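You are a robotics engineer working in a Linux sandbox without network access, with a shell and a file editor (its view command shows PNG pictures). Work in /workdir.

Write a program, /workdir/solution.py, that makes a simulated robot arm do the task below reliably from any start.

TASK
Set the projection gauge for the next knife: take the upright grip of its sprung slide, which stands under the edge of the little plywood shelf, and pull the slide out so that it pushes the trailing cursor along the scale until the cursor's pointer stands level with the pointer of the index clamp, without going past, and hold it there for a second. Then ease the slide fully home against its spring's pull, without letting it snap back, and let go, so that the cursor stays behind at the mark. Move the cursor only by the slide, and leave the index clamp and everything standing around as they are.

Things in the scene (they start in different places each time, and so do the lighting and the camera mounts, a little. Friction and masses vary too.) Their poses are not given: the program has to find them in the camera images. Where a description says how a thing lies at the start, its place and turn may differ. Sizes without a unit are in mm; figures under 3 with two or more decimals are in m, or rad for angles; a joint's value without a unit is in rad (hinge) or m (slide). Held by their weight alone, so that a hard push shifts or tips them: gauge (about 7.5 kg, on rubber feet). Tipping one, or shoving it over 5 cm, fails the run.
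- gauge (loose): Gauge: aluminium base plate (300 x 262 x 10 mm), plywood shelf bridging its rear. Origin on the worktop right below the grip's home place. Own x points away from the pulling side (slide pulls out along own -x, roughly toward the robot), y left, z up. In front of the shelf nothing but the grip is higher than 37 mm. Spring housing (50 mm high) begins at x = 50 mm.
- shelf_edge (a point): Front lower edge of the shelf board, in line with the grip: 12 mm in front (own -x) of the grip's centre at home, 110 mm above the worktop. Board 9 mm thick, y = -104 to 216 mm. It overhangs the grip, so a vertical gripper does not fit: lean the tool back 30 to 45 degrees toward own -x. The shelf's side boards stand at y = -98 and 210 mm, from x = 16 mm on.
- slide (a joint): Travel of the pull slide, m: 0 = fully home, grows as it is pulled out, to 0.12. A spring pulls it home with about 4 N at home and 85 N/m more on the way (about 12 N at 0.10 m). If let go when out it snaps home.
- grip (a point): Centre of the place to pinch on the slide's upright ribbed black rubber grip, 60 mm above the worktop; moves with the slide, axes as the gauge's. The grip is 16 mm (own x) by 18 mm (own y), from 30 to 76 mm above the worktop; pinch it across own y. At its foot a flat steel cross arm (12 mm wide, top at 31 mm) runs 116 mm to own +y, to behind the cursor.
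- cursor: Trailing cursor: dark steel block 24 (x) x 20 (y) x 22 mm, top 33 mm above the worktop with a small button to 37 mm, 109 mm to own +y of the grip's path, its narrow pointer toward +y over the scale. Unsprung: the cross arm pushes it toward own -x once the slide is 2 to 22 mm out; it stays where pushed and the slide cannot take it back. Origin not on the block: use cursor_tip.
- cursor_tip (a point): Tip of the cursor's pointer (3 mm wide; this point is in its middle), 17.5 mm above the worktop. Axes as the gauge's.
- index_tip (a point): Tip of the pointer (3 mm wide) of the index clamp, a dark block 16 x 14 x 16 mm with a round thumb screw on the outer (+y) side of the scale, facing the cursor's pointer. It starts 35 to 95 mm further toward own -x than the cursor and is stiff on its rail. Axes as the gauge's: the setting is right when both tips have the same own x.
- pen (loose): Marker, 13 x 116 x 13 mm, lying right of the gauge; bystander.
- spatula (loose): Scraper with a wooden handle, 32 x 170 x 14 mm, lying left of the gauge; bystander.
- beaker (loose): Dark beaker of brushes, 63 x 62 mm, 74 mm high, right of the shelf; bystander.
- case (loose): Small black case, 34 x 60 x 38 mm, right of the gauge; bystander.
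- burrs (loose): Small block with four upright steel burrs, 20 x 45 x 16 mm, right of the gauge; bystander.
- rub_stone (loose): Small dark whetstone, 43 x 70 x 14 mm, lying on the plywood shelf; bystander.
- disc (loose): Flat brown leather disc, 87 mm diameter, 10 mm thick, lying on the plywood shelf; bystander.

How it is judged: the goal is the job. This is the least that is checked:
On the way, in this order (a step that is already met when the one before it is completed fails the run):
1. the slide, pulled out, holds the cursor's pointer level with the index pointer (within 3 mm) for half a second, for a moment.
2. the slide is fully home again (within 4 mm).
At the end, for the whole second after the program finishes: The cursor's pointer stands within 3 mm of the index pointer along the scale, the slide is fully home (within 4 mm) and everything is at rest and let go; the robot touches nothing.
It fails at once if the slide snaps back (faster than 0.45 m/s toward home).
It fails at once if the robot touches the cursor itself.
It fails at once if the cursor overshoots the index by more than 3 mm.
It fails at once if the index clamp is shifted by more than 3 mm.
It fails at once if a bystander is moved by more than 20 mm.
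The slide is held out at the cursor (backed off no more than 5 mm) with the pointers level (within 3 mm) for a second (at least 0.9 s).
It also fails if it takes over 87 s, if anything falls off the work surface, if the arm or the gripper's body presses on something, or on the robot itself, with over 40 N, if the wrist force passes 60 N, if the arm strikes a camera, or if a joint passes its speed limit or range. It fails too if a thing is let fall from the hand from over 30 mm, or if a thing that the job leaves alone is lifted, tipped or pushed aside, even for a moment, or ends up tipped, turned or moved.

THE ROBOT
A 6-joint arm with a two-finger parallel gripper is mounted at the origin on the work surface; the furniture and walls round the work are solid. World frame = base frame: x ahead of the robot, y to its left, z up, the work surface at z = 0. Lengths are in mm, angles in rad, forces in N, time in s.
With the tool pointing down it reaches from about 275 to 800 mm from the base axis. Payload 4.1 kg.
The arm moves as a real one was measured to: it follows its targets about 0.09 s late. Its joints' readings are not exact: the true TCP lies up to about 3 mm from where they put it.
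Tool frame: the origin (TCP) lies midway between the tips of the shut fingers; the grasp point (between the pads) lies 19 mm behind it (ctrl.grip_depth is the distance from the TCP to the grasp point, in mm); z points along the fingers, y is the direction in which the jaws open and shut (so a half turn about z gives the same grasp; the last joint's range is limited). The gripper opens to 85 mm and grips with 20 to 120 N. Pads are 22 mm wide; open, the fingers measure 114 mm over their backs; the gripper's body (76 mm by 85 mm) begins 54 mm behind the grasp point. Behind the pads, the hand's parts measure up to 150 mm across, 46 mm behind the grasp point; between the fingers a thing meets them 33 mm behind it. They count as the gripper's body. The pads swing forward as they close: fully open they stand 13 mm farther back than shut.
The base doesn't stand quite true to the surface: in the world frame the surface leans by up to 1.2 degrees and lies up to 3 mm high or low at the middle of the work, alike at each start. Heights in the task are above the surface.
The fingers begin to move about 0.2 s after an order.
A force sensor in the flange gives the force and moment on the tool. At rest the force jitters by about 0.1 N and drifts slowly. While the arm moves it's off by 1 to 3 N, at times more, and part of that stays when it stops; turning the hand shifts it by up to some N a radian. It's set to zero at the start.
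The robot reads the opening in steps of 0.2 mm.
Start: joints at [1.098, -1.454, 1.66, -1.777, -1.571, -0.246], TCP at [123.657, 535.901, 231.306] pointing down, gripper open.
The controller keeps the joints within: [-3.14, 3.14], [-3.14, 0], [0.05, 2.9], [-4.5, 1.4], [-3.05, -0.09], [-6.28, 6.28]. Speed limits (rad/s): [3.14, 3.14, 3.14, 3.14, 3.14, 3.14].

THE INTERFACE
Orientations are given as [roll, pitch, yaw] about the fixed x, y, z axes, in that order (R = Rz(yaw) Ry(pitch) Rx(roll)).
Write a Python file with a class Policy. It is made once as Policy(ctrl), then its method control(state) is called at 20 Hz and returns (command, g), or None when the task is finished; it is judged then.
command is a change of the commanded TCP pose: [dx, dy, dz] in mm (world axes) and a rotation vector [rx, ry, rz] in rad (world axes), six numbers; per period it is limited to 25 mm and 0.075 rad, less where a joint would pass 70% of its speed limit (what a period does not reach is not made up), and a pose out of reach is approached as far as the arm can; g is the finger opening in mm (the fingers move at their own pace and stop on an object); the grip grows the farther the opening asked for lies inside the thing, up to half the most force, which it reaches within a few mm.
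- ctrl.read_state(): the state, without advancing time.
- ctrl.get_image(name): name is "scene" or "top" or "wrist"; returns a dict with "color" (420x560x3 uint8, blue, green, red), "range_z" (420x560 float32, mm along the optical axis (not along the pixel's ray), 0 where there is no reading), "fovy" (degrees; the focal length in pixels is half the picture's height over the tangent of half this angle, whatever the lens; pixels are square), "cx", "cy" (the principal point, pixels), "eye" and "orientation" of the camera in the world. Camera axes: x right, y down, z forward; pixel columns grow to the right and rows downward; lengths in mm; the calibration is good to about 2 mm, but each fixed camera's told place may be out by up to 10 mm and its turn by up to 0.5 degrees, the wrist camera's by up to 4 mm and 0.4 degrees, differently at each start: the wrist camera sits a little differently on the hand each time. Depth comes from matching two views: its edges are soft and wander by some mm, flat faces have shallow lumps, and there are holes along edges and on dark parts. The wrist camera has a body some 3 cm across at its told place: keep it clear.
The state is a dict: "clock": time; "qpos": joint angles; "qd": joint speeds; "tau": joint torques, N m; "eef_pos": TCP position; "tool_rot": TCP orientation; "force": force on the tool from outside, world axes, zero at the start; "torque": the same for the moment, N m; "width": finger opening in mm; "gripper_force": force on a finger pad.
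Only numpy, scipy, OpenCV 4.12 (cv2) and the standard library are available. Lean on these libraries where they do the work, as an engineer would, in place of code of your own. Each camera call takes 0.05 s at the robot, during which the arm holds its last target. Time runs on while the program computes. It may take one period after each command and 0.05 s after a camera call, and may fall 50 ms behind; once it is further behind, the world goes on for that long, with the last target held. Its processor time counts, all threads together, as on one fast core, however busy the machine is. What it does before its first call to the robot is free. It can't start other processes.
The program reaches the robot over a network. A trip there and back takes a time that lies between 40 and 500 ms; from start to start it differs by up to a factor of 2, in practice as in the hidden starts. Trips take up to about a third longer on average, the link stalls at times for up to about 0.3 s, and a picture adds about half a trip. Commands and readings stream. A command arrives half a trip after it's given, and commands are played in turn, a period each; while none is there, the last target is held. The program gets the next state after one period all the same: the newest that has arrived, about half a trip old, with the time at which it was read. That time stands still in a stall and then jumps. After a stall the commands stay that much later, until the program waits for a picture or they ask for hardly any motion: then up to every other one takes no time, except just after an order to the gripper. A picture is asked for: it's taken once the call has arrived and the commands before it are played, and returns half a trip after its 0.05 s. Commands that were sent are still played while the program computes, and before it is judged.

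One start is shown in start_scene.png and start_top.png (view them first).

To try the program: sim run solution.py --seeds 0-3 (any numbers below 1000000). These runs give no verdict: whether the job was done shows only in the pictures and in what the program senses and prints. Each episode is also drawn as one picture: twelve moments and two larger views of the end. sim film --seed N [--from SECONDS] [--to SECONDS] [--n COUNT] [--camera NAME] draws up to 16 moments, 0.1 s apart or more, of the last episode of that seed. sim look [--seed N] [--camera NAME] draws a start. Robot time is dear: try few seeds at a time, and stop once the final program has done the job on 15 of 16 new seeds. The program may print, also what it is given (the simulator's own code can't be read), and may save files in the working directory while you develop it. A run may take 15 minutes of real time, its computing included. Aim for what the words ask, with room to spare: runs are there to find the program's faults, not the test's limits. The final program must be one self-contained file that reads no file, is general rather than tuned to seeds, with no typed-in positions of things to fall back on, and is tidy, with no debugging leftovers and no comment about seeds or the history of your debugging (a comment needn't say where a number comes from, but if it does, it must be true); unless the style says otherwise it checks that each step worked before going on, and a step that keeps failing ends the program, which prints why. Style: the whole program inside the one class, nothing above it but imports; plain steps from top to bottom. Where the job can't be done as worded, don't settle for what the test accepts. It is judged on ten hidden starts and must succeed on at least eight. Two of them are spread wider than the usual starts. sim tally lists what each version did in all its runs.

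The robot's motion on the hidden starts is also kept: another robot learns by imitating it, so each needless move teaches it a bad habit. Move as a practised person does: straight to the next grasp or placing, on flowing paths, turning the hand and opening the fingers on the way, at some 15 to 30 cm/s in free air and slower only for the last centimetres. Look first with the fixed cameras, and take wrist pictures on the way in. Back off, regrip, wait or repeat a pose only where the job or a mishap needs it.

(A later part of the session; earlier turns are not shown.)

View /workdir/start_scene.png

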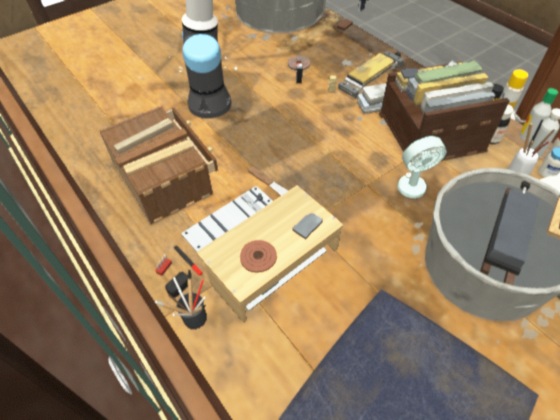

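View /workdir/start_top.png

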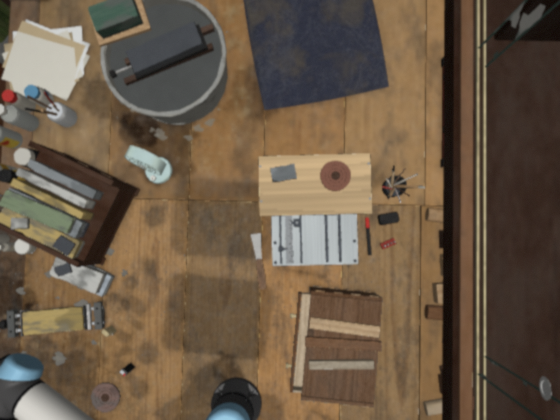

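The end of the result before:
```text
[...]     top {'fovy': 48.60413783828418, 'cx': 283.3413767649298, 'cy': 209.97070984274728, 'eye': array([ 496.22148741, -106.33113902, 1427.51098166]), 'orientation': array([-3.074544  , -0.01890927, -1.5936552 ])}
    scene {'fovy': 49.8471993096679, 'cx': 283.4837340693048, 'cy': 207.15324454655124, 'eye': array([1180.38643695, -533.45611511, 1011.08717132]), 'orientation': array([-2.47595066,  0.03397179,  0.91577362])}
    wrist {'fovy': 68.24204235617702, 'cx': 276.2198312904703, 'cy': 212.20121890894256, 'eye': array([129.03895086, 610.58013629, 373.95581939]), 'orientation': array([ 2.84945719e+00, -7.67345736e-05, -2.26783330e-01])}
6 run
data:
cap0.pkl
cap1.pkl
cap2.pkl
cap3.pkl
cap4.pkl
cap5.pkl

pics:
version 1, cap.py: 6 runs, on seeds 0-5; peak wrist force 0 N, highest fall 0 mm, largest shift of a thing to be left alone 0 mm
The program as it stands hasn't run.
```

```bash
cd /workdir; cat > v1.py <<'E'
import numpy as np, pickle, cv2
from scipy.spatial.transform import Rotation as R
def cloud(im):
    f=210/np.tan(np.radians(im['fovy'])/2); v,u=np.mgrid[:420,:560]; z=im['range_z']
    return np.stack([(u-im['cx'])/f*z,(v-im['cy'])/f*z,z],-1)@R.from_euler('xyz',im['orientation']).as_matrix().T+im['eye']
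if __name__=='__main__':
  rows=[]
  for k in range(6):
    d=pickle.load(open(f'data/cap{k}.pkl','rb')); im=d['top']; P=cloud(im)
    h=cv2.applyColorMap(np.clip((P[...,2]+20)*255/200,0,255).astype('u1'),cv2.COLORMAP_TURBO); h[im['range_z']==0]=0
    rows.append(np.vstack([cv2.resize(a[110:420,180:480],None,fx=2,fy=2) for a in (im['color'],h)]))
  cv2.imwrite('a.png',np.hstack(rows[:3]));cv2.imwrite('b.png',np.hstack(rows[3:]))
E
python3 v1.py
```

View /workdir/a.png

View /workdir/b.png

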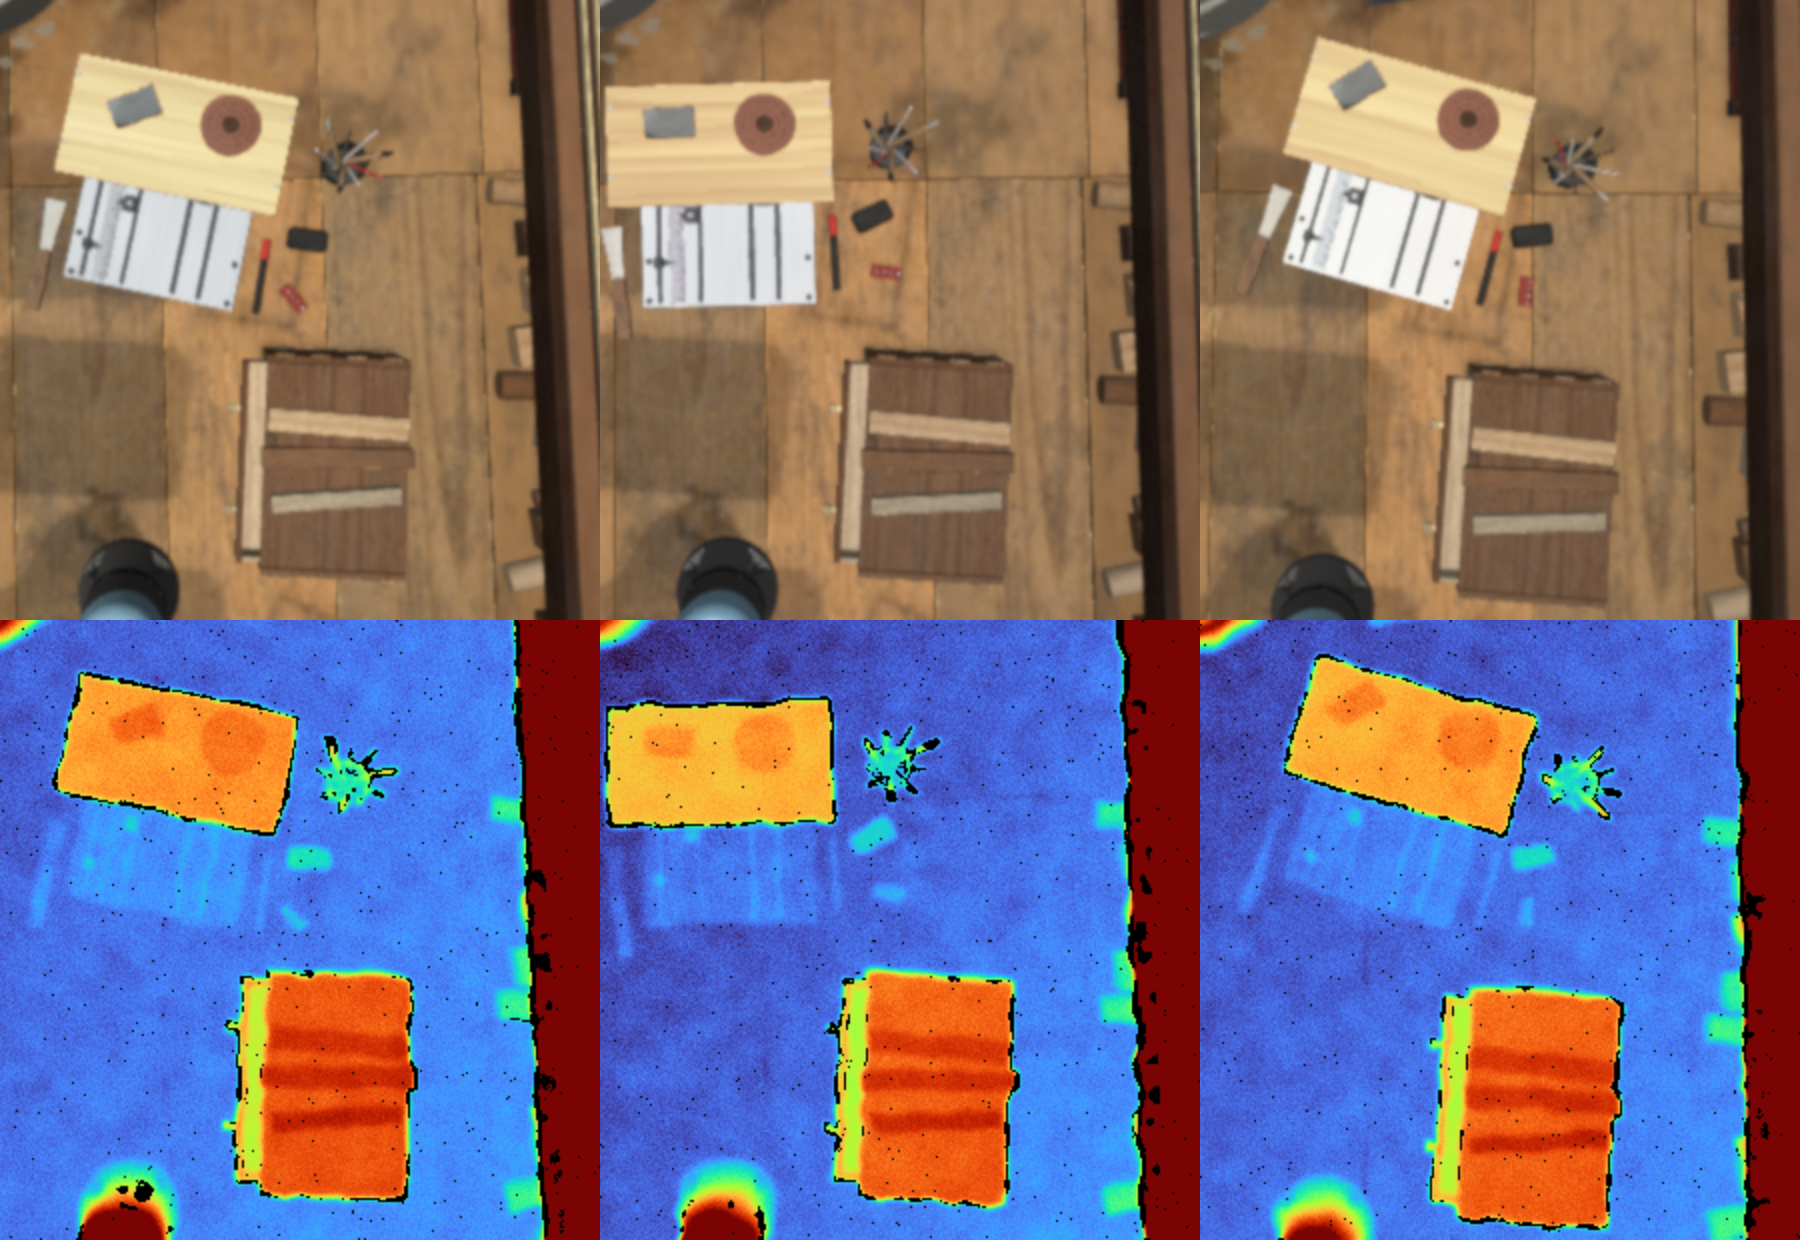

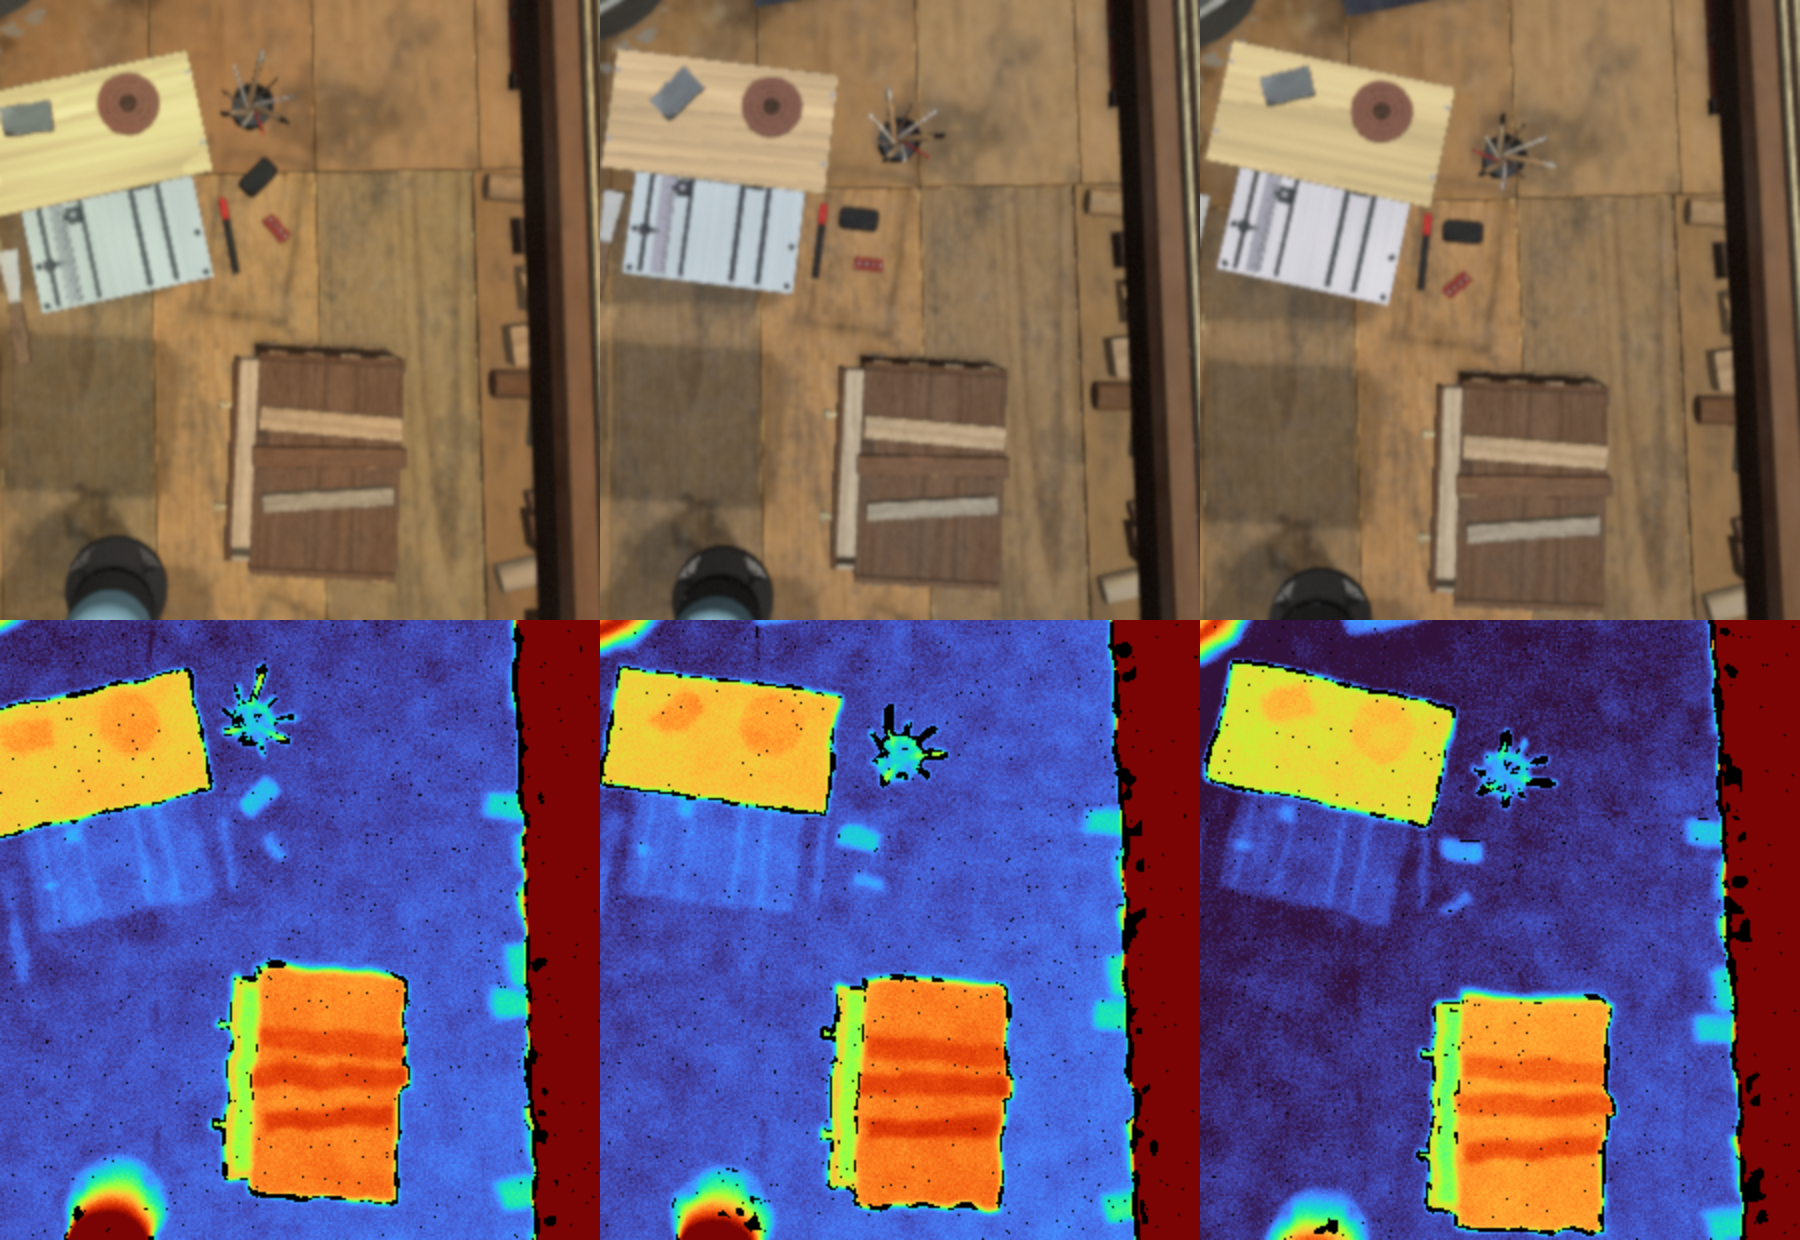

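```bash
cd /workdir; cat > v2.py <<'E'
from v1 import *
from scipy.optimize import least_squares
np.set_printoptions(precision=2,suppress=True,linewidth=150)
def fk(q,all=False):
    d=[162.5,0,0,133.3,99.7,99.6];a=[0,-425,-392.2,0,0,0];al=[np.pi/2,0,0,np.pi/2,-np.pi/2,0]
    T=np.eye(4);o=[]
    for i in range(6):
        c,s=np.cos(q[i]),np.sin(q[i]);ca,sa=np.cos(al[i]),np.sin(al[i])
        T=T@np.array([[c,-s*ca,s*sa,a[i]*c],[s,c*ca,-c*sa,a[i]*s],[0,sa,ca,d[i]],[0,0,0,1]]);o.append(np.diag([-1,-1,1,1])@T)
    return o
d=pickle.load(open('data/cap0.pkl','rb'));st=d['st'];o=fk(st['qpos']);print(o[-1],st['eef_pos'])
F=o[-1];Rt=R.from_euler('xyz',st['tool_rot']).as_matrix()
Tt=np.eye(4);Tt[:3,:3]=Rt;Tt[:3,3]=st['eef_pos'];X=np.linalg.inv(F)@Tt;print(X)
print('cam',Rt.T@(d['wrist']['eye']-st['eef_pos']),Rt.T@R.from_euler('xyz',d['wrist']['orientation']).as_matrix())
def ik(p,Rm,q):
    def r(q):
        T=fk(q)[-1]@X
        return np.r_[T[:3,3]-p,300*R.from_matrix(T[:3,:3]@Rm.T).as_rotvec()]
    return least_squares(r,q).x
for k in range(6):
    d=pickle.load(open(f'data/cap{k}.pkl','rb')); im=d['top']; P=cloud(im)
    m=((P[...,2]>85)&(P[...,2]<160)&(im['range_z']>0)).astype('u1')
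    n,l,s,c=cv2.connectedComponentsWithStats(m)
    for i in range(1,n):
        if s[i,4]<2000: continue
        r=cv2.minAreaRect(P[l==i][:,:2].astype('f4'))
        if k==0 or abs(max(r[1])-320)<15: print(k,np.array(r[0]),np.array(r[1]),round(r[2],1),np.median(P[l==i][:,2]))
for g,yaw in (((560,-120),0),((560,-120),.3),((560,-120),-.3),((520,-150),.3)):
  for pull in (0,115):
    Rm=(R.from_euler('z',yaw)*R.from_euler('y',-np.pi/4)*R.from_euler('x',np.pi)).as_matrix()
    p=np.r_[g,60]+Rm[:,2]*15-pull*np.array([np.cos(yaw),np.sin(yaw),0])
    q=ik(p,Rm,np.array([-.4,-1.5,2.2,-3,-1.57,-1.57]));print(g,yaw,pull,q,[T[:3,3].round() for T in fk(q)[1:5]])
E
python3 v2.py
```

```bash
cd /workdir; ls pics; sim look --seed 0 --camera wrist; sim film --help
```

```text
[[  0.97  -0.22  -0.   124.22]
 [ -0.22  -0.97  -0.   535.49]
 [  0.     0.    -1.   404.55]
 [  0.     0.     0.     1.  ]] [123.64 535.9  231.29]
[[  0.     1.    -0.    -0.65]
 [ -1.     0.    -0.    -0.27]
 [ -0.     0.     1.   173.26]
 [  0.     0.     0.     1.  ]]
cam [  73.98  -11.53 -142.67] [[ 0.   -0.96 -0.29]
 [ 1.   -0.    0.  ]
 [-0.   -0.29  0.96]]
0 [1007.39  212.1 ] [295.05 331.35] 50.5 141.50364377348455
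0 [682.07 -88.31] [324.76 178.44] 76.8 125.16728273289868
0 [561.04 539.82] [338.11 318.44] 71.1 139.78526687985868
0 [ 202.18 -276.62] [259.   319.24] 86.9 142.81716840201625
1 [660.5   -9.68] [176.27 323.45] 1.1 115.138870661797
1 [ 193.28 -292.27] [253.74 322.17] 84.8 139.9869261246538
2 [ 705.65 -122.57] [325.32 175.35] 74.1 120.53841636119273
2 [565.29 535.75] [333.19 310.22] 71.2 134.86978643282532
2 [ 201.05 -281.81] [256.94 317.06] 84.8 139.70844145371484
3 [658.24  36.47] [174.51 323.3 ] 11.2 110.63950604638922
3 [552.43 550.27] [333.67 307.23] 69.4 130.0445076455527
3 [ 190.66 -275.38] [247.84 319.67] 85.4 131.4919508064711
4 [706.45 -11.36] [323.86 173.85] 81.0 111.49889925073853
4 [ 195.74 -285.46] [251.06 320.88] 85.9 133.35356813030864
5 [711.85 -31.33] [318.2 173.9] 75.0 101.8345731158895
5 [584.09 537.4 ] [328.2  278.63] 65.4 129.04767990890434
5 [ 189.13 -278.41] [249.01 316.62] 85.8 124.37487988622388
(560, -120) 0 0 [-0.65 -1.16  2.41 -3.49 -1.13 -0.5 ] [array([ 135., -103.,  552.]), array([ 235., -179.,  180.]), array([315., -73., 180.]), array([ 377., -121.,  242.])]
(560, -120) 0 115 [-0.91 -1.33  2.72 -3.51 -0.98 -0.74] [array([ 61., -79., 576.]), array([ 105., -135.,  190.]), array([210., -54., 190.]), array([ 262., -121.,  242.])]
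(560, -120) 0.3 0 [-0.75 -1.19  2.35 -3.2  -0.91 -0.88] [array([ 115., -107.,  557.]), array([ 230., -212.,  197.]), array([ 320., -114.,  197.]), array([ 386., -175.,  242.])]
(560, -120) 0.3 115 [-1.04 -1.41  2.58 -2.97 -0.81 -1.25] [array([ 35., -60., 582.]), array([ 112., -192.,  220.]), array([ 227., -125.,  220.]), array([ 276., -209.,  242.])]
(560, -120) -0.3 0 [-0.52 -1.13  2.4  -3.62 -1.42 -0.16] [array([157., -90., 547.]), array([ 257., -147.,  173.]), array([323., -31., 173.]), array([385., -67., 242.])]
(560, -120) -0.3 115 [-0.62 -1.24  2.73 -3.82 -1.35 -0.23] [array([113., -80., 564.]), array([139., -99., 173.]), array([217.,   9., 173.]), array([276., -33., 242.])]
(520, -150) 0.3 0 [-0.87 -1.26  2.42 -3.11 -0.86 -1.03] [array([  85., -101.,  567.]), array([ 184., -219.,  206.]), array([ 286., -133.,  206.]), array([ 346., -205.,  242.])]
(520, -150) 0.3 115 [-1.2  -1.49  2.6  -2.75 -0.79 -1.47] [array([ 12., -31., 586.]), array([  76., -194.,  235.]), array([ 200., -146.,  235.]), array([ 236., -239.,  242.])]
```

```text
picture: /workdir/pics/look_1.png
usage: sim film [-h] [--seed SEED] [--from START] [--to STOP] [--n N]
                [--camera CAMERA]

options:
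  -h, --help       show this help message and exit
  --seed SEED
  --from START
  --to STOP
  --n N
  --camera CAMERA
```

```bash
cd /workdir; cat > v3.py <<'E'
from v1 import *
np.set_printoptions(precision=3,suppress=True,linewidth=220)
Ps=[]
for k in range(6):
    d=pickle.load(open(f'data/cap{k}.pkl','rb'))
    for n in ('top','scene','wrist'):
        im=d[n]; P=cloud(im)[im['range_z']>0]
        m=(abs(P[:,2])<35)
        if n!='wrist': m&=(P[:,0]>100)&(P[:,0]<900)&(abs(P[:,1])<400)
        Q=P[m];A=np.c_[Q[:,:2]-[550,-80],np.ones(len(Q))];w=np.ones(len(Q),bool)
        for t in (15,8,5,4,4):
            c=np.linalg.lstsq(A[w],Q[w,2],rcond=None)[0];w=abs(A@c-Q[:,2])<t
        print(k,n,c)
        if n=='top':
            P[:,2]-=np.c_[P[:,:2]-[550,-80],np.ones(len(P))]@c;Ps.append(P)
P=Ps[1]
ys=np.arange(-100,-440,-20);print('   ',ys)
for x in range(400,0,-20):
    print(x,np.array([int(np.percentile(np.r_[P[(abs(P[:,0]-x)<10)&(abs(P[:,1]-y)<10),2],0],90)) for y in ys]))
P=Ps[1];H=np.zeros((130,160))
i=((P[:,0]+200)/10).astype(int);j=((P[:,1]+700)/10).astype(int);m=(i>=0)&(i<130)&(j>=0)&(j<160)
np.maximum.at(H,(i[m],j[m]),P[m,2])
cv2.imwrite('a.png',cv2.resize(cv2.applyColorMap(np.clip(H[::-1,::-1]*255/400,0,255).astype('u1'),cv2.COLORMAP_TURBO),None,fx=6,fy=6,interpolation=0))
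E
python3 v3.py
```

View /workdir/a.png

View /workdir/pics/look_1.png

```text
0 top [-0.009 -0.014  7.086]
0 scene [-0.01  -0.008 -5.646]
0 wrist [-0.009 -0.014 -2.434]
1 top [-0.015 -0.023 -1.177]
1 scene [-0.009 -0.019 -7.766]
1 wrist [-0.016 -0.015 -1.85 ]
2 top [-0.013 -0.016  2.106]
2 scene [-0.018 -0.011 11.089]
2 wrist [-0.018 -0.014 -2.806]
3 top [-0.014 -0.01  -6.323]
3 scene [-0.011 -0.011 -6.787]
3 wrist [-0.015 -0.015 -2.513]
4 top [-0.012 -0.016 -4.78 ]
4 scene [-0.014 -0.02  -8.782]
4 wrist [-0.012 -0.014 -5.21 ]
5 top [ -0.014  -0.014 -15.431]
5 scene [-0.017 -0.018  0.638]
5 wrist [-0.014 -0.015 -6.196]
    [-100 -120 -140 -160 -180 -200 -220 -240 -260 -280 -300 -320 -340 -360 -380 -400 -420]
400 [2 1 0 2 4 5 5 1 1 0 0 2 6 5 4 1 0]
380 [2 1 0 0 3 4 4 2 1 3 3 3 4 5 8 5 1]
360 [  2   1   0   2   2   5 127 128 125 125 120  56   3   2   6   7   4]
340 [  2   2   0   1 103  99 131 131 132 134 133 131 131 132 131 128 108]
320 [  2   3   0   5 105  91 135 136 132 135 135 133 132 133 132 131 122]
300 [  5   4   4   4 106  84 134 137 134 132 132 132 131 131 132 133 115]
280 [  3   5   3  18 106  85 146 148 146 144 142 144 144 140 136 132 119]
260 [  3   5   7  22 109  86 144 147 148 147 148 149 148 146 146 144 105]
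240 [  6   5   3   4 106  83 138 142 142 142 139 140 142 143 143 143 108]
220 [  4   3   5   2 102 140 152 151 151 151 148 148 150 149 150 147 131]
200 [  2   2   1   2 106 124 144 141 141 139 141 143 145 145 143 140 128]
180 [  1   0   0   7 104 128 146 142 145 148 147 146 149 148 150 134  97]
160 [  5   3   0   9 108 124 151 152 153 153 153 154 153 153 153 139  44]
140 [  5   6   2  70 108 117 135 142 138 137 136 137 135 136 134 132  29]
120 [  6   6   3  20 107 127 132 132 132 135 134 133 130 132 133 129  23]
100 [  6   6   2  11 107 130 132 131 132 134 133 132 131 133 134 131  31]
80 [  5   4   2  71 107 131 134 133 132 130 133 133 134 133 132 130  41]
60 [  2   4   1  38  86 125 132 133 130 132 132 136 136 133 132 123  35]
40 [  0   3   1  12  21  26 101 101  99  77 103 119 115 119 123 114  65]
20 [ 2  2  2  4  5 12 39 56 31 52 27 47 51  0 74 75 51]
```

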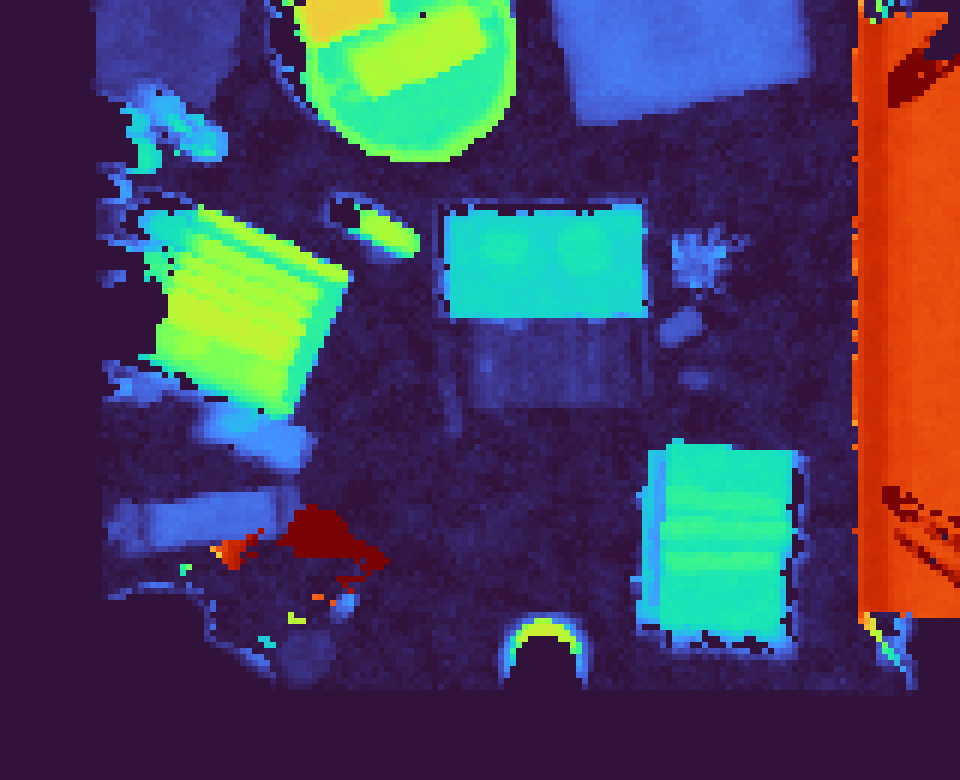

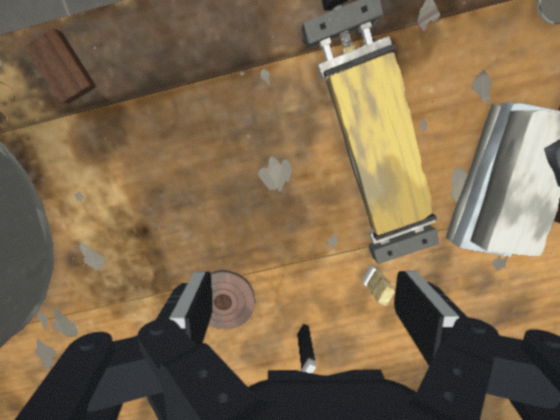

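```bash
cd /workdir; cat > v4.py <<'E'
from v1 import *
rows=[]
for k in range(6):
    d=pickle.load(open(f'data/cap{k}.pkl','rb')); im=d['wrist']
    h=cv2.applyColorMap(np.clip((im['range_z']-60)*255/140,0,255).astype('u1'),cv2.COLORMAP_TURBO); h[im['range_z']==0]=0
    rows.append(cv2.resize(np.hstack([im['color'][250:],h[250:]]),None,fx=1.4,fy=1.4))
cv2.imwrite('a.png',np.vstack(rows))
E
python3 v4.py
```

View /workdir/a.png

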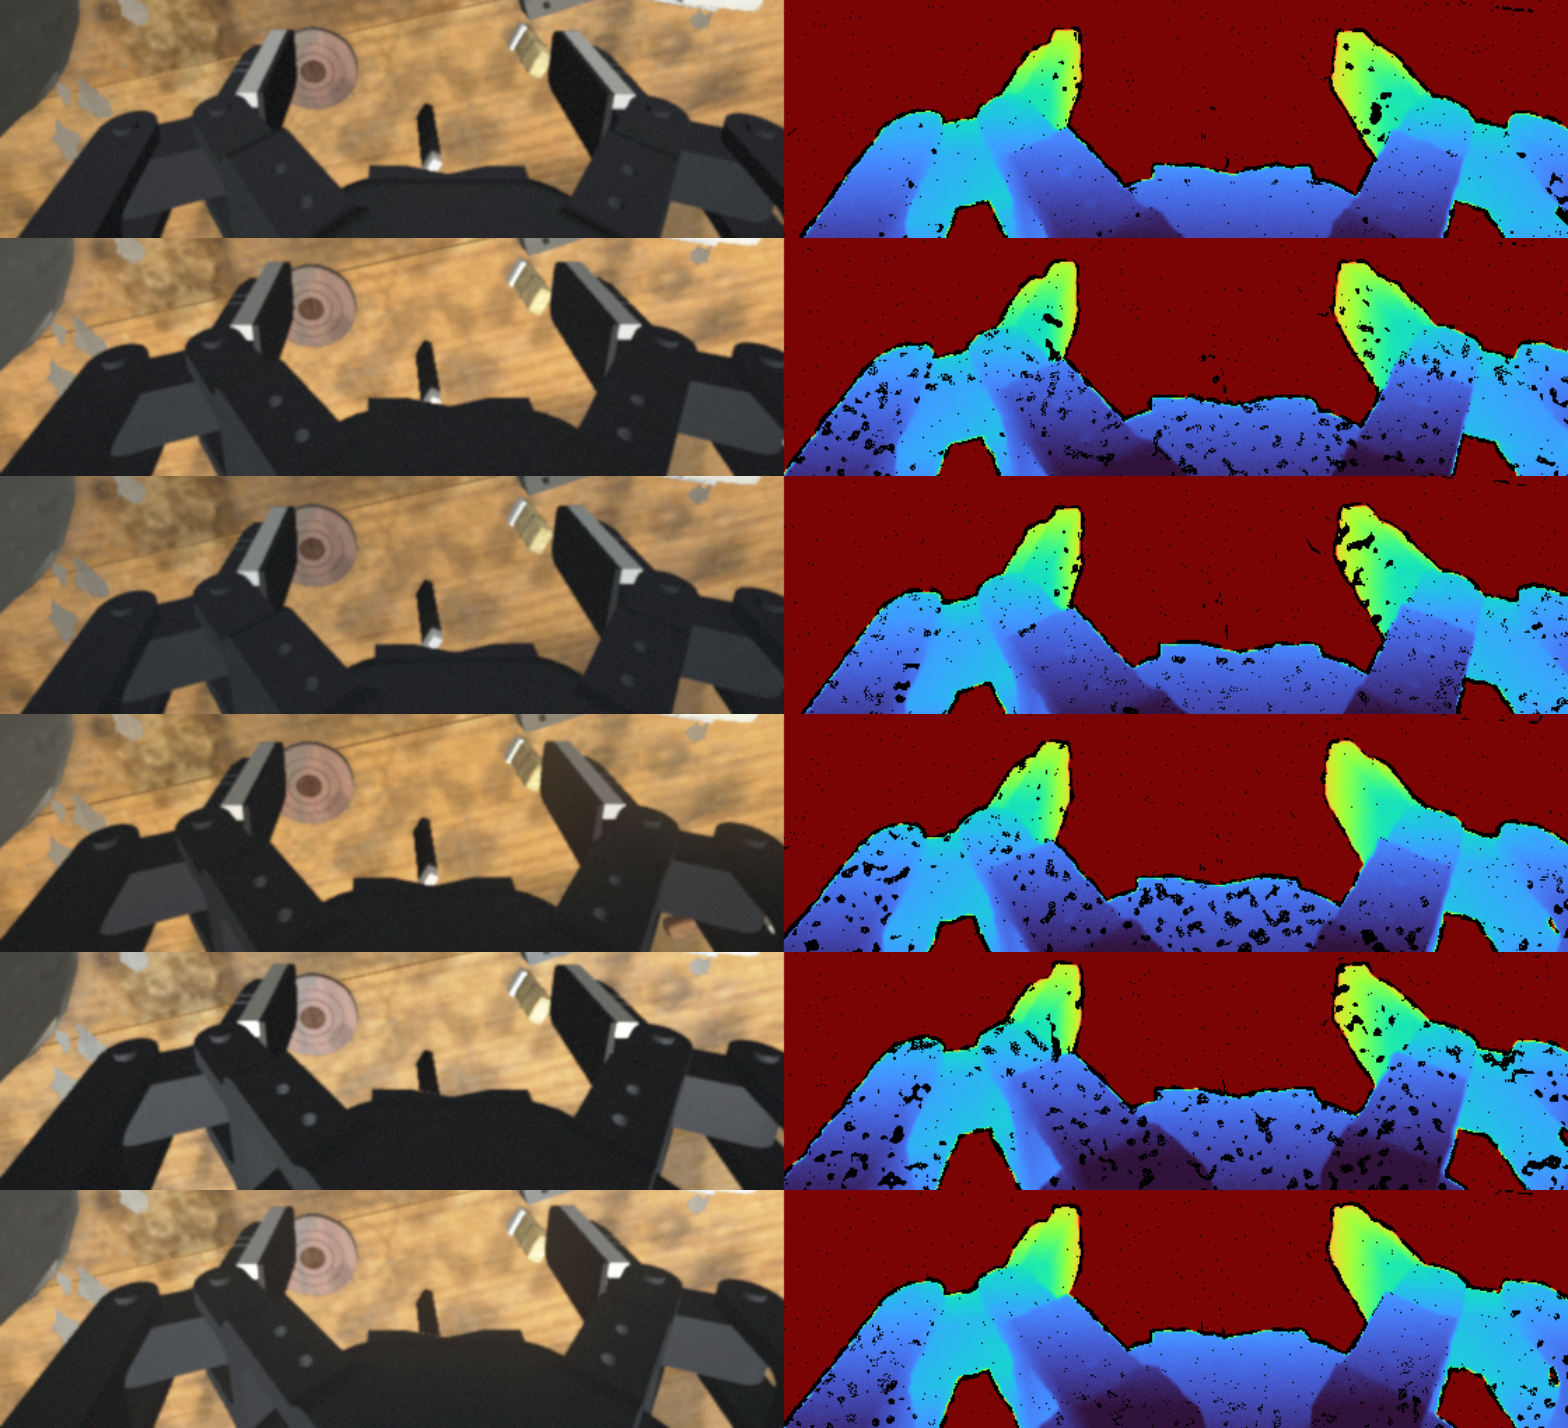

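```bash
cd /workdir; cat > v5.py <<'E'
from v1 import *
np.set_printoptions(precision=2,suppress=True,linewidth=220)
I=np.zeros((900,1700,3),'u1')
cols=[(255,0,0),(0,255,0),(0,0,255),(255,255,0),(0,255,255),(255,0,255)]
for k in range(6):
    d=pickle.load(open(f'data/cap{k}.pkl','rb')); im=d['wrist'];st=d['st']
    m=(im['range_z']>0)&(im['range_z']<200); m=cv2.erode(m.astype('u1'),np.ones((3,3)))>0
    Q=(cloud(im)[m]-st['eef_pos'])@R.from_euler('xyz',st['tool_rot']).as_matrix()
    if k in(0,4):
      for q in Q:
        cv2.circle(I,(int(550+q[1]*7),int(100-q[2]*7)),1,cols[k]);cv2.circle(I,(int(1400+q[0]*7),int(100-q[2]*7)),1,cols[k])
    out=[]
    for s in(-1,1):
        t=Q[(Q[:,2]>-42)&(Q[:,1]*s>0)]
        x=np.percentile(t[:,0],85); f=t[t[:,0]<x-5]
        out+=[x,np.median(f[:,1]),np.percentile(t[:,2],98)]
    b=Q[(abs(Q[:,1])<12)]
    print(k,np.array(out),'ymid',round((out[1]+out[4])/2,2),np.percentile(b[:,2],[98]),np.median(b[:,0]))
for z in range(0,-110,-10): cv2.line(I,(0,100-z*7),(1700,100-z*7),(70,70,70))
for x in range(-30,50,10): cv2.line(I,(1400+x*7,0),(1400+x*7,900),(70,70,70))
cv2.imwrite('a.png',I)
E
python3 v5.py
```

View /workdir/a.png

```text
0 [  8.5  -42.17 -16.06   8.18  43.13 -15.79] ymid 0.48 [-73.38] 8.311854927991082
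1 [ 11.85 -42.5  -18.31  11.78  42.89 -16.77] ymid 0.19 [-75.77] 11.907217101741924
2 [  9.56 -41.25 -19.09   9.76  43.93 -17.37] ymid 1.34 [-74.99] 9.688683473934098
3 [  9.81 -45.34 -18.     9.82  39.95 -16.98] ymid -2.7 [-74.18] 10.024710601974311
4 [ 14.08 -41.7  -16.13  13.74  43.68 -15.4 ] ymid 0.99 [-72.43] 14.183196205399568
5 [ 12.07 -42.6  -15.15  12.17  42.74 -13.52] ymid 0.07 [-71.29] 12.397932644549654
```

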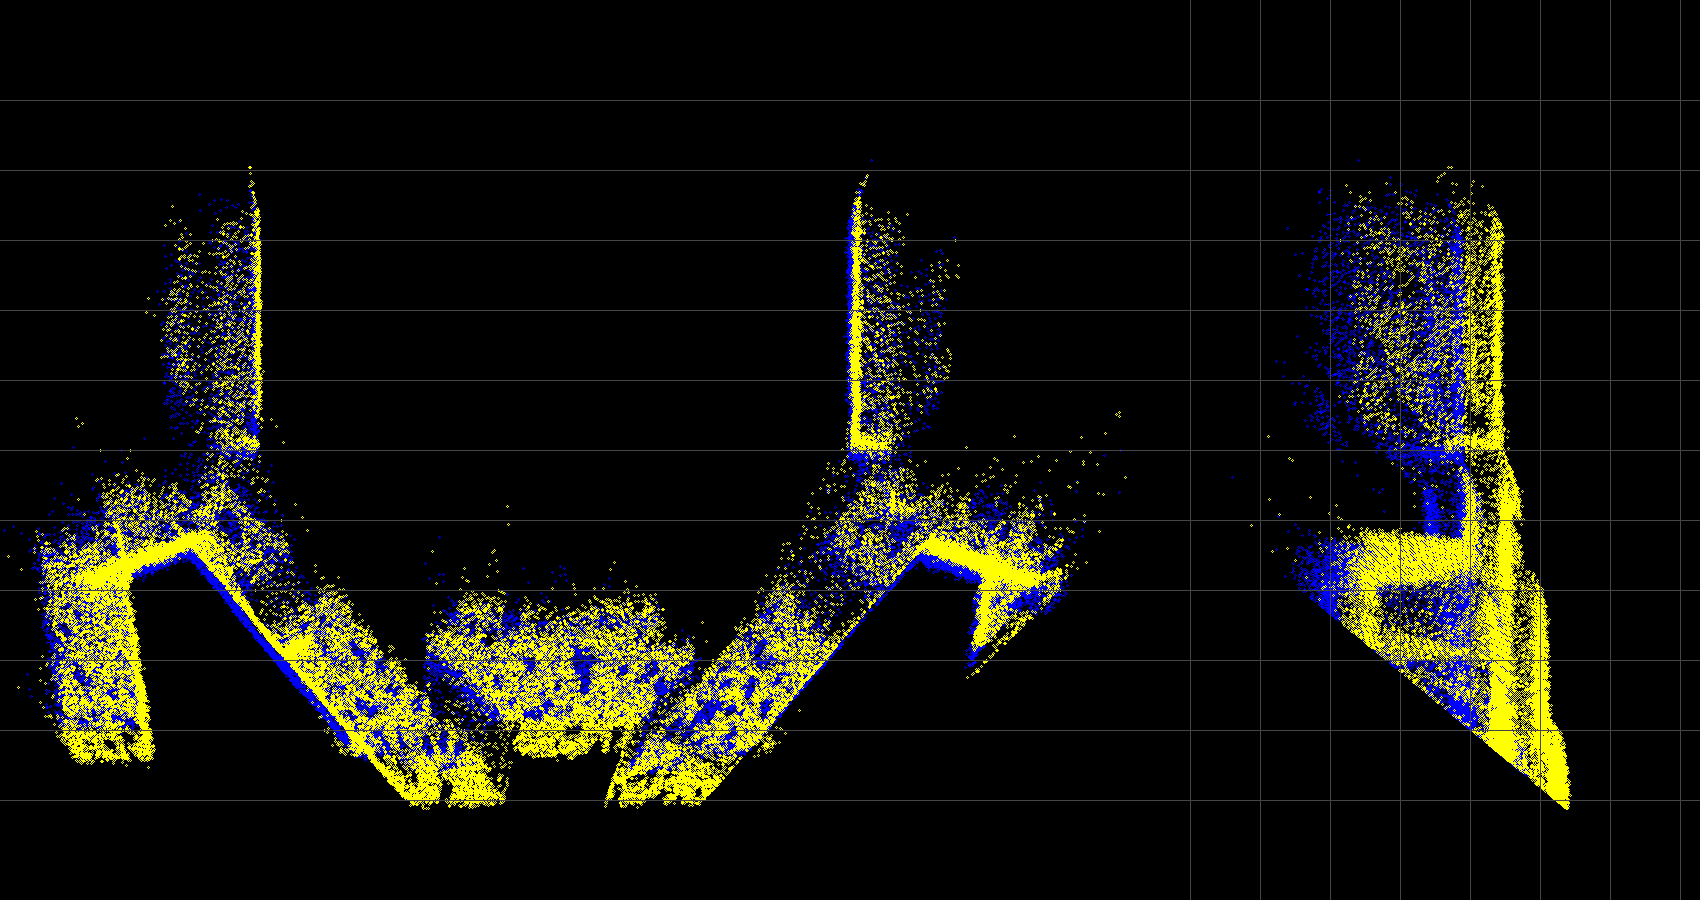

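```bash
cd /workdir; cat > ex.py <<'E'
import numpy as np, pickle, os, cv2
from scipy.spatial.transform import Rotation as R
class Policy:
    def __init__(s, ctrl):
        s.c=ctrl; s.g=85; s.it=s.run()
    def control(s, st):
        s.st=st
        return next(s.it,None)
    def cloud(s,im):
        f=210/np.tan(np.radians(im['fovy'])/2); v,u=np.mgrid[:420,:560]; z=im['range_z']
        return np.stack([(u-im['cx'])/f*z,(v-im['cy'])/f*z,z],-1)@R.from_euler('xyz',im['orientation']).as_matrix().T+im['eye']
    def move(s,p,r,T):
        n=int(T*20);dp=p-s.p;dr=(r*s.r.inv()).as_rotvec();t=np.linspace(0,1,n+1)
        for d in np.diff(t**3*(10-15*t+6*t*t)): yield np.r_[dp*d,dr*d],s.g
        s.p,s.r=p,r
    def run(s):
        s.p=s.st['eef_pos'];s.r=R.from_euler('xyz',s.st['tool_rot'])
        im=s.c.get_image('top');P=s.cloud(im);D={'top':im,'w0':s.c.get_image('wrist'),'st0':s.st}
        m=((P[...,2]>75)&(P[...,2]<160)&(im['range_z']>0)).astype('u1')
        n,l,a,c=cv2.connectedComponentsWithStats(m)
        for i in range(1,n):
            if a[i,4]<2000: continue
            r=cv2.minAreaRect(P[l==i][:,:2].astype('f4'))
            if abs(max(r[1])-322)<15 and abs(min(r[1])-175)<15: break
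        yaw=np.radians((r[2]+45)%90-45);G=R.from_euler('z',yaw)
        o=np.r_[r[0],-4]-G.apply([74,56,0]);print(o,yaw)
        rt=G*R.from_euler('y',-np.radians(38))*R.from_euler('x',np.pi)
        D['o']=o;D['yaw']=yaw
        for k,(off,T,g) in enumerate((([-130,0,125],3.5,85),([-80,0,95],1,45),([-70,0,62],1,18))):
            s.g=g
            yield from s.move(o+G.apply(off)+rt.apply([0,0,18.7]),rt,T)
            D[f'v{k}']=s.c.get_image('wrist')
            yield np.zeros(6),s.g
            D[f's{k}']=s.st;print(s.st['clock'],s.st['eef_pos']-s.p,s.st['force'],s.st['qpos'])
        k=len([f for f in os.listdir('data') if f[:2]=='ex'])
        pickle.dump(D,open(f'data/ex{k}.pkl','wb'))
E
sim run ex.py --seeds 2-3; sim run ex.py --seeds 6-7
cat > v6.py <<'E'
from v1 import *
rows=[]
for k in range(4):
    d=pickle.load(open(f'data/ex{k}.pkl','rb'))
    rows.append(np.hstack([d[f'v{i}']['color'] for i in range(3)]))
cv2.imwrite('a.png',np.vstack(rows))
E
python3 v6.py
```

View /workdir/a.png

```text
seed 2: ran (8.97 s)
  peaks (forces smoothed over 0.04 s; joint_speed as a share of its limit): {'wrist_N': 0.49, 'joint_speed': 0.41}
  printed:
    [ 598.02052831 -125.62320864   -4.        ] -0.23052655290862145
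    4.5 [0.01811388 0.00394778 0.00315886] [-1.49240712 -0.23761212  0.36763963] [-0.612084 -1.581912  2.559216 -3.175464 -1.339464 -0.306228]
    6.0333 [0.02594363 0.01413069 0.00340802] [-2.55569881 -0.55209018  0.35848354] [-0.558228 -1.365696  2.45184  -3.293832 -1.371264 -0.261744]
    7.4667 [ 0.01292941  0.01627633 -0.00614777] [-2.94225606 -0.48413686  0.20720751] [-0.549288 -1.238544  2.440512 -3.41106  -1.376592 -0.254388]
seed 3: ran (9.12 s)
  peaks (forces smoothed over 0.04 s; joint_speed as a share of its limit): {'wrist_N': 1.51, 'joint_speed': 0.43}
  printed:
    [587.82585844 -67.2857135   -4.        ] 0.019839116591409807
    4.5917 [ 0.00300839  0.00731862 -0.00227482] [-0.90015393 -1.81445911  0.36015302] [-0.685092 -1.6629    2.598888 -3.043572 -1.160436 -0.590604]
    6.1 [ 0.00770551  0.00804226 -0.00917817] [-0.16839693 -1.70050412 -0.42467687] [-0.585444 -1.421352  2.50074  -3.221232 -1.212888 -0.499188]
    7.5833 [ 0.01037031 -0.00416564 -0.00366628] [-0.34214701 -2.02361009 -0.24075083] [-0.5688   -1.284636  2.492772 -3.355176 -1.221948 -0.48426 ]
seed 2 drawn, picture: /workdir/pics/film_8_2.png
seed 3 drawn, picture: /workdir/pics/film_8_3.png
2 run
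seed 6: ran (9.37 s)
  peaks (forces smoothed over 0.04 s; joint_speed as a share of its limit): {'wrist_N': 0.52, 'joint_speed': 0.48}
  printed:
    [ 604.75712709 -144.40033252   -4.        ] -0.08454591038814603
    4.8 [-0.01263875  0.00217377 -0.01109979] [ 1.4715174  -4.36732346  2.38023197] [-0.764388 -1.573056  2.520264 -3.063936 -1.173348 -0.56724 ]
    6.325 [-0.01816092  0.00852409 -0.00952482] [ 1.62508487 -3.1743358   2.35432354] [-0.676848 -1.3605    2.417196 -3.202572 -1.219908 -0.487596]
    7.8167 [-0.03016805  0.00838172 -0.02527317] [ 2.03047476 -3.82833077  2.81862283] [-0.661956 -1.238196  2.4072   -3.319344 -1.228056 -0.474324]
seed 7: ran (8.77 s)
  peaks (forces smoothed over 0.04 s; joint_speed as a share of its limit): {'wrist_N': 1.41, 'joint_speed': 0.35}
  printed:
    [611.52865881 -54.83157829  -4.        ] -0.16014905899386048
    4.5333 [-0.00456482 -0.01927005  0.01070918] [-2.32659737 -2.45939231  0.6379841 ] [-0.447876 -1.564752  2.547852 -3.19686  -1.395216 -0.229104]
    5.9 [-0.03117845 -0.00402706 -0.035055  ] [-1.81701874 -2.21627368  0.98298335] [-0.407436 -1.354704  2.440524 -3.304788 -1.419528 -0.196368]
    7.3 [-0.00650607 -0.01034236 -0.01780976] [-1.89002165 -2.29780458  1.05145577] [-0.400704 -1.229628  2.4288   -3.41898  -1.423584 -0.19092 ]
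seed 6 drawn, picture: /workdir/pics/film_10_6.png
seed 7 drawn, picture: /workdir/pics/film_10_7.png
2 run
```

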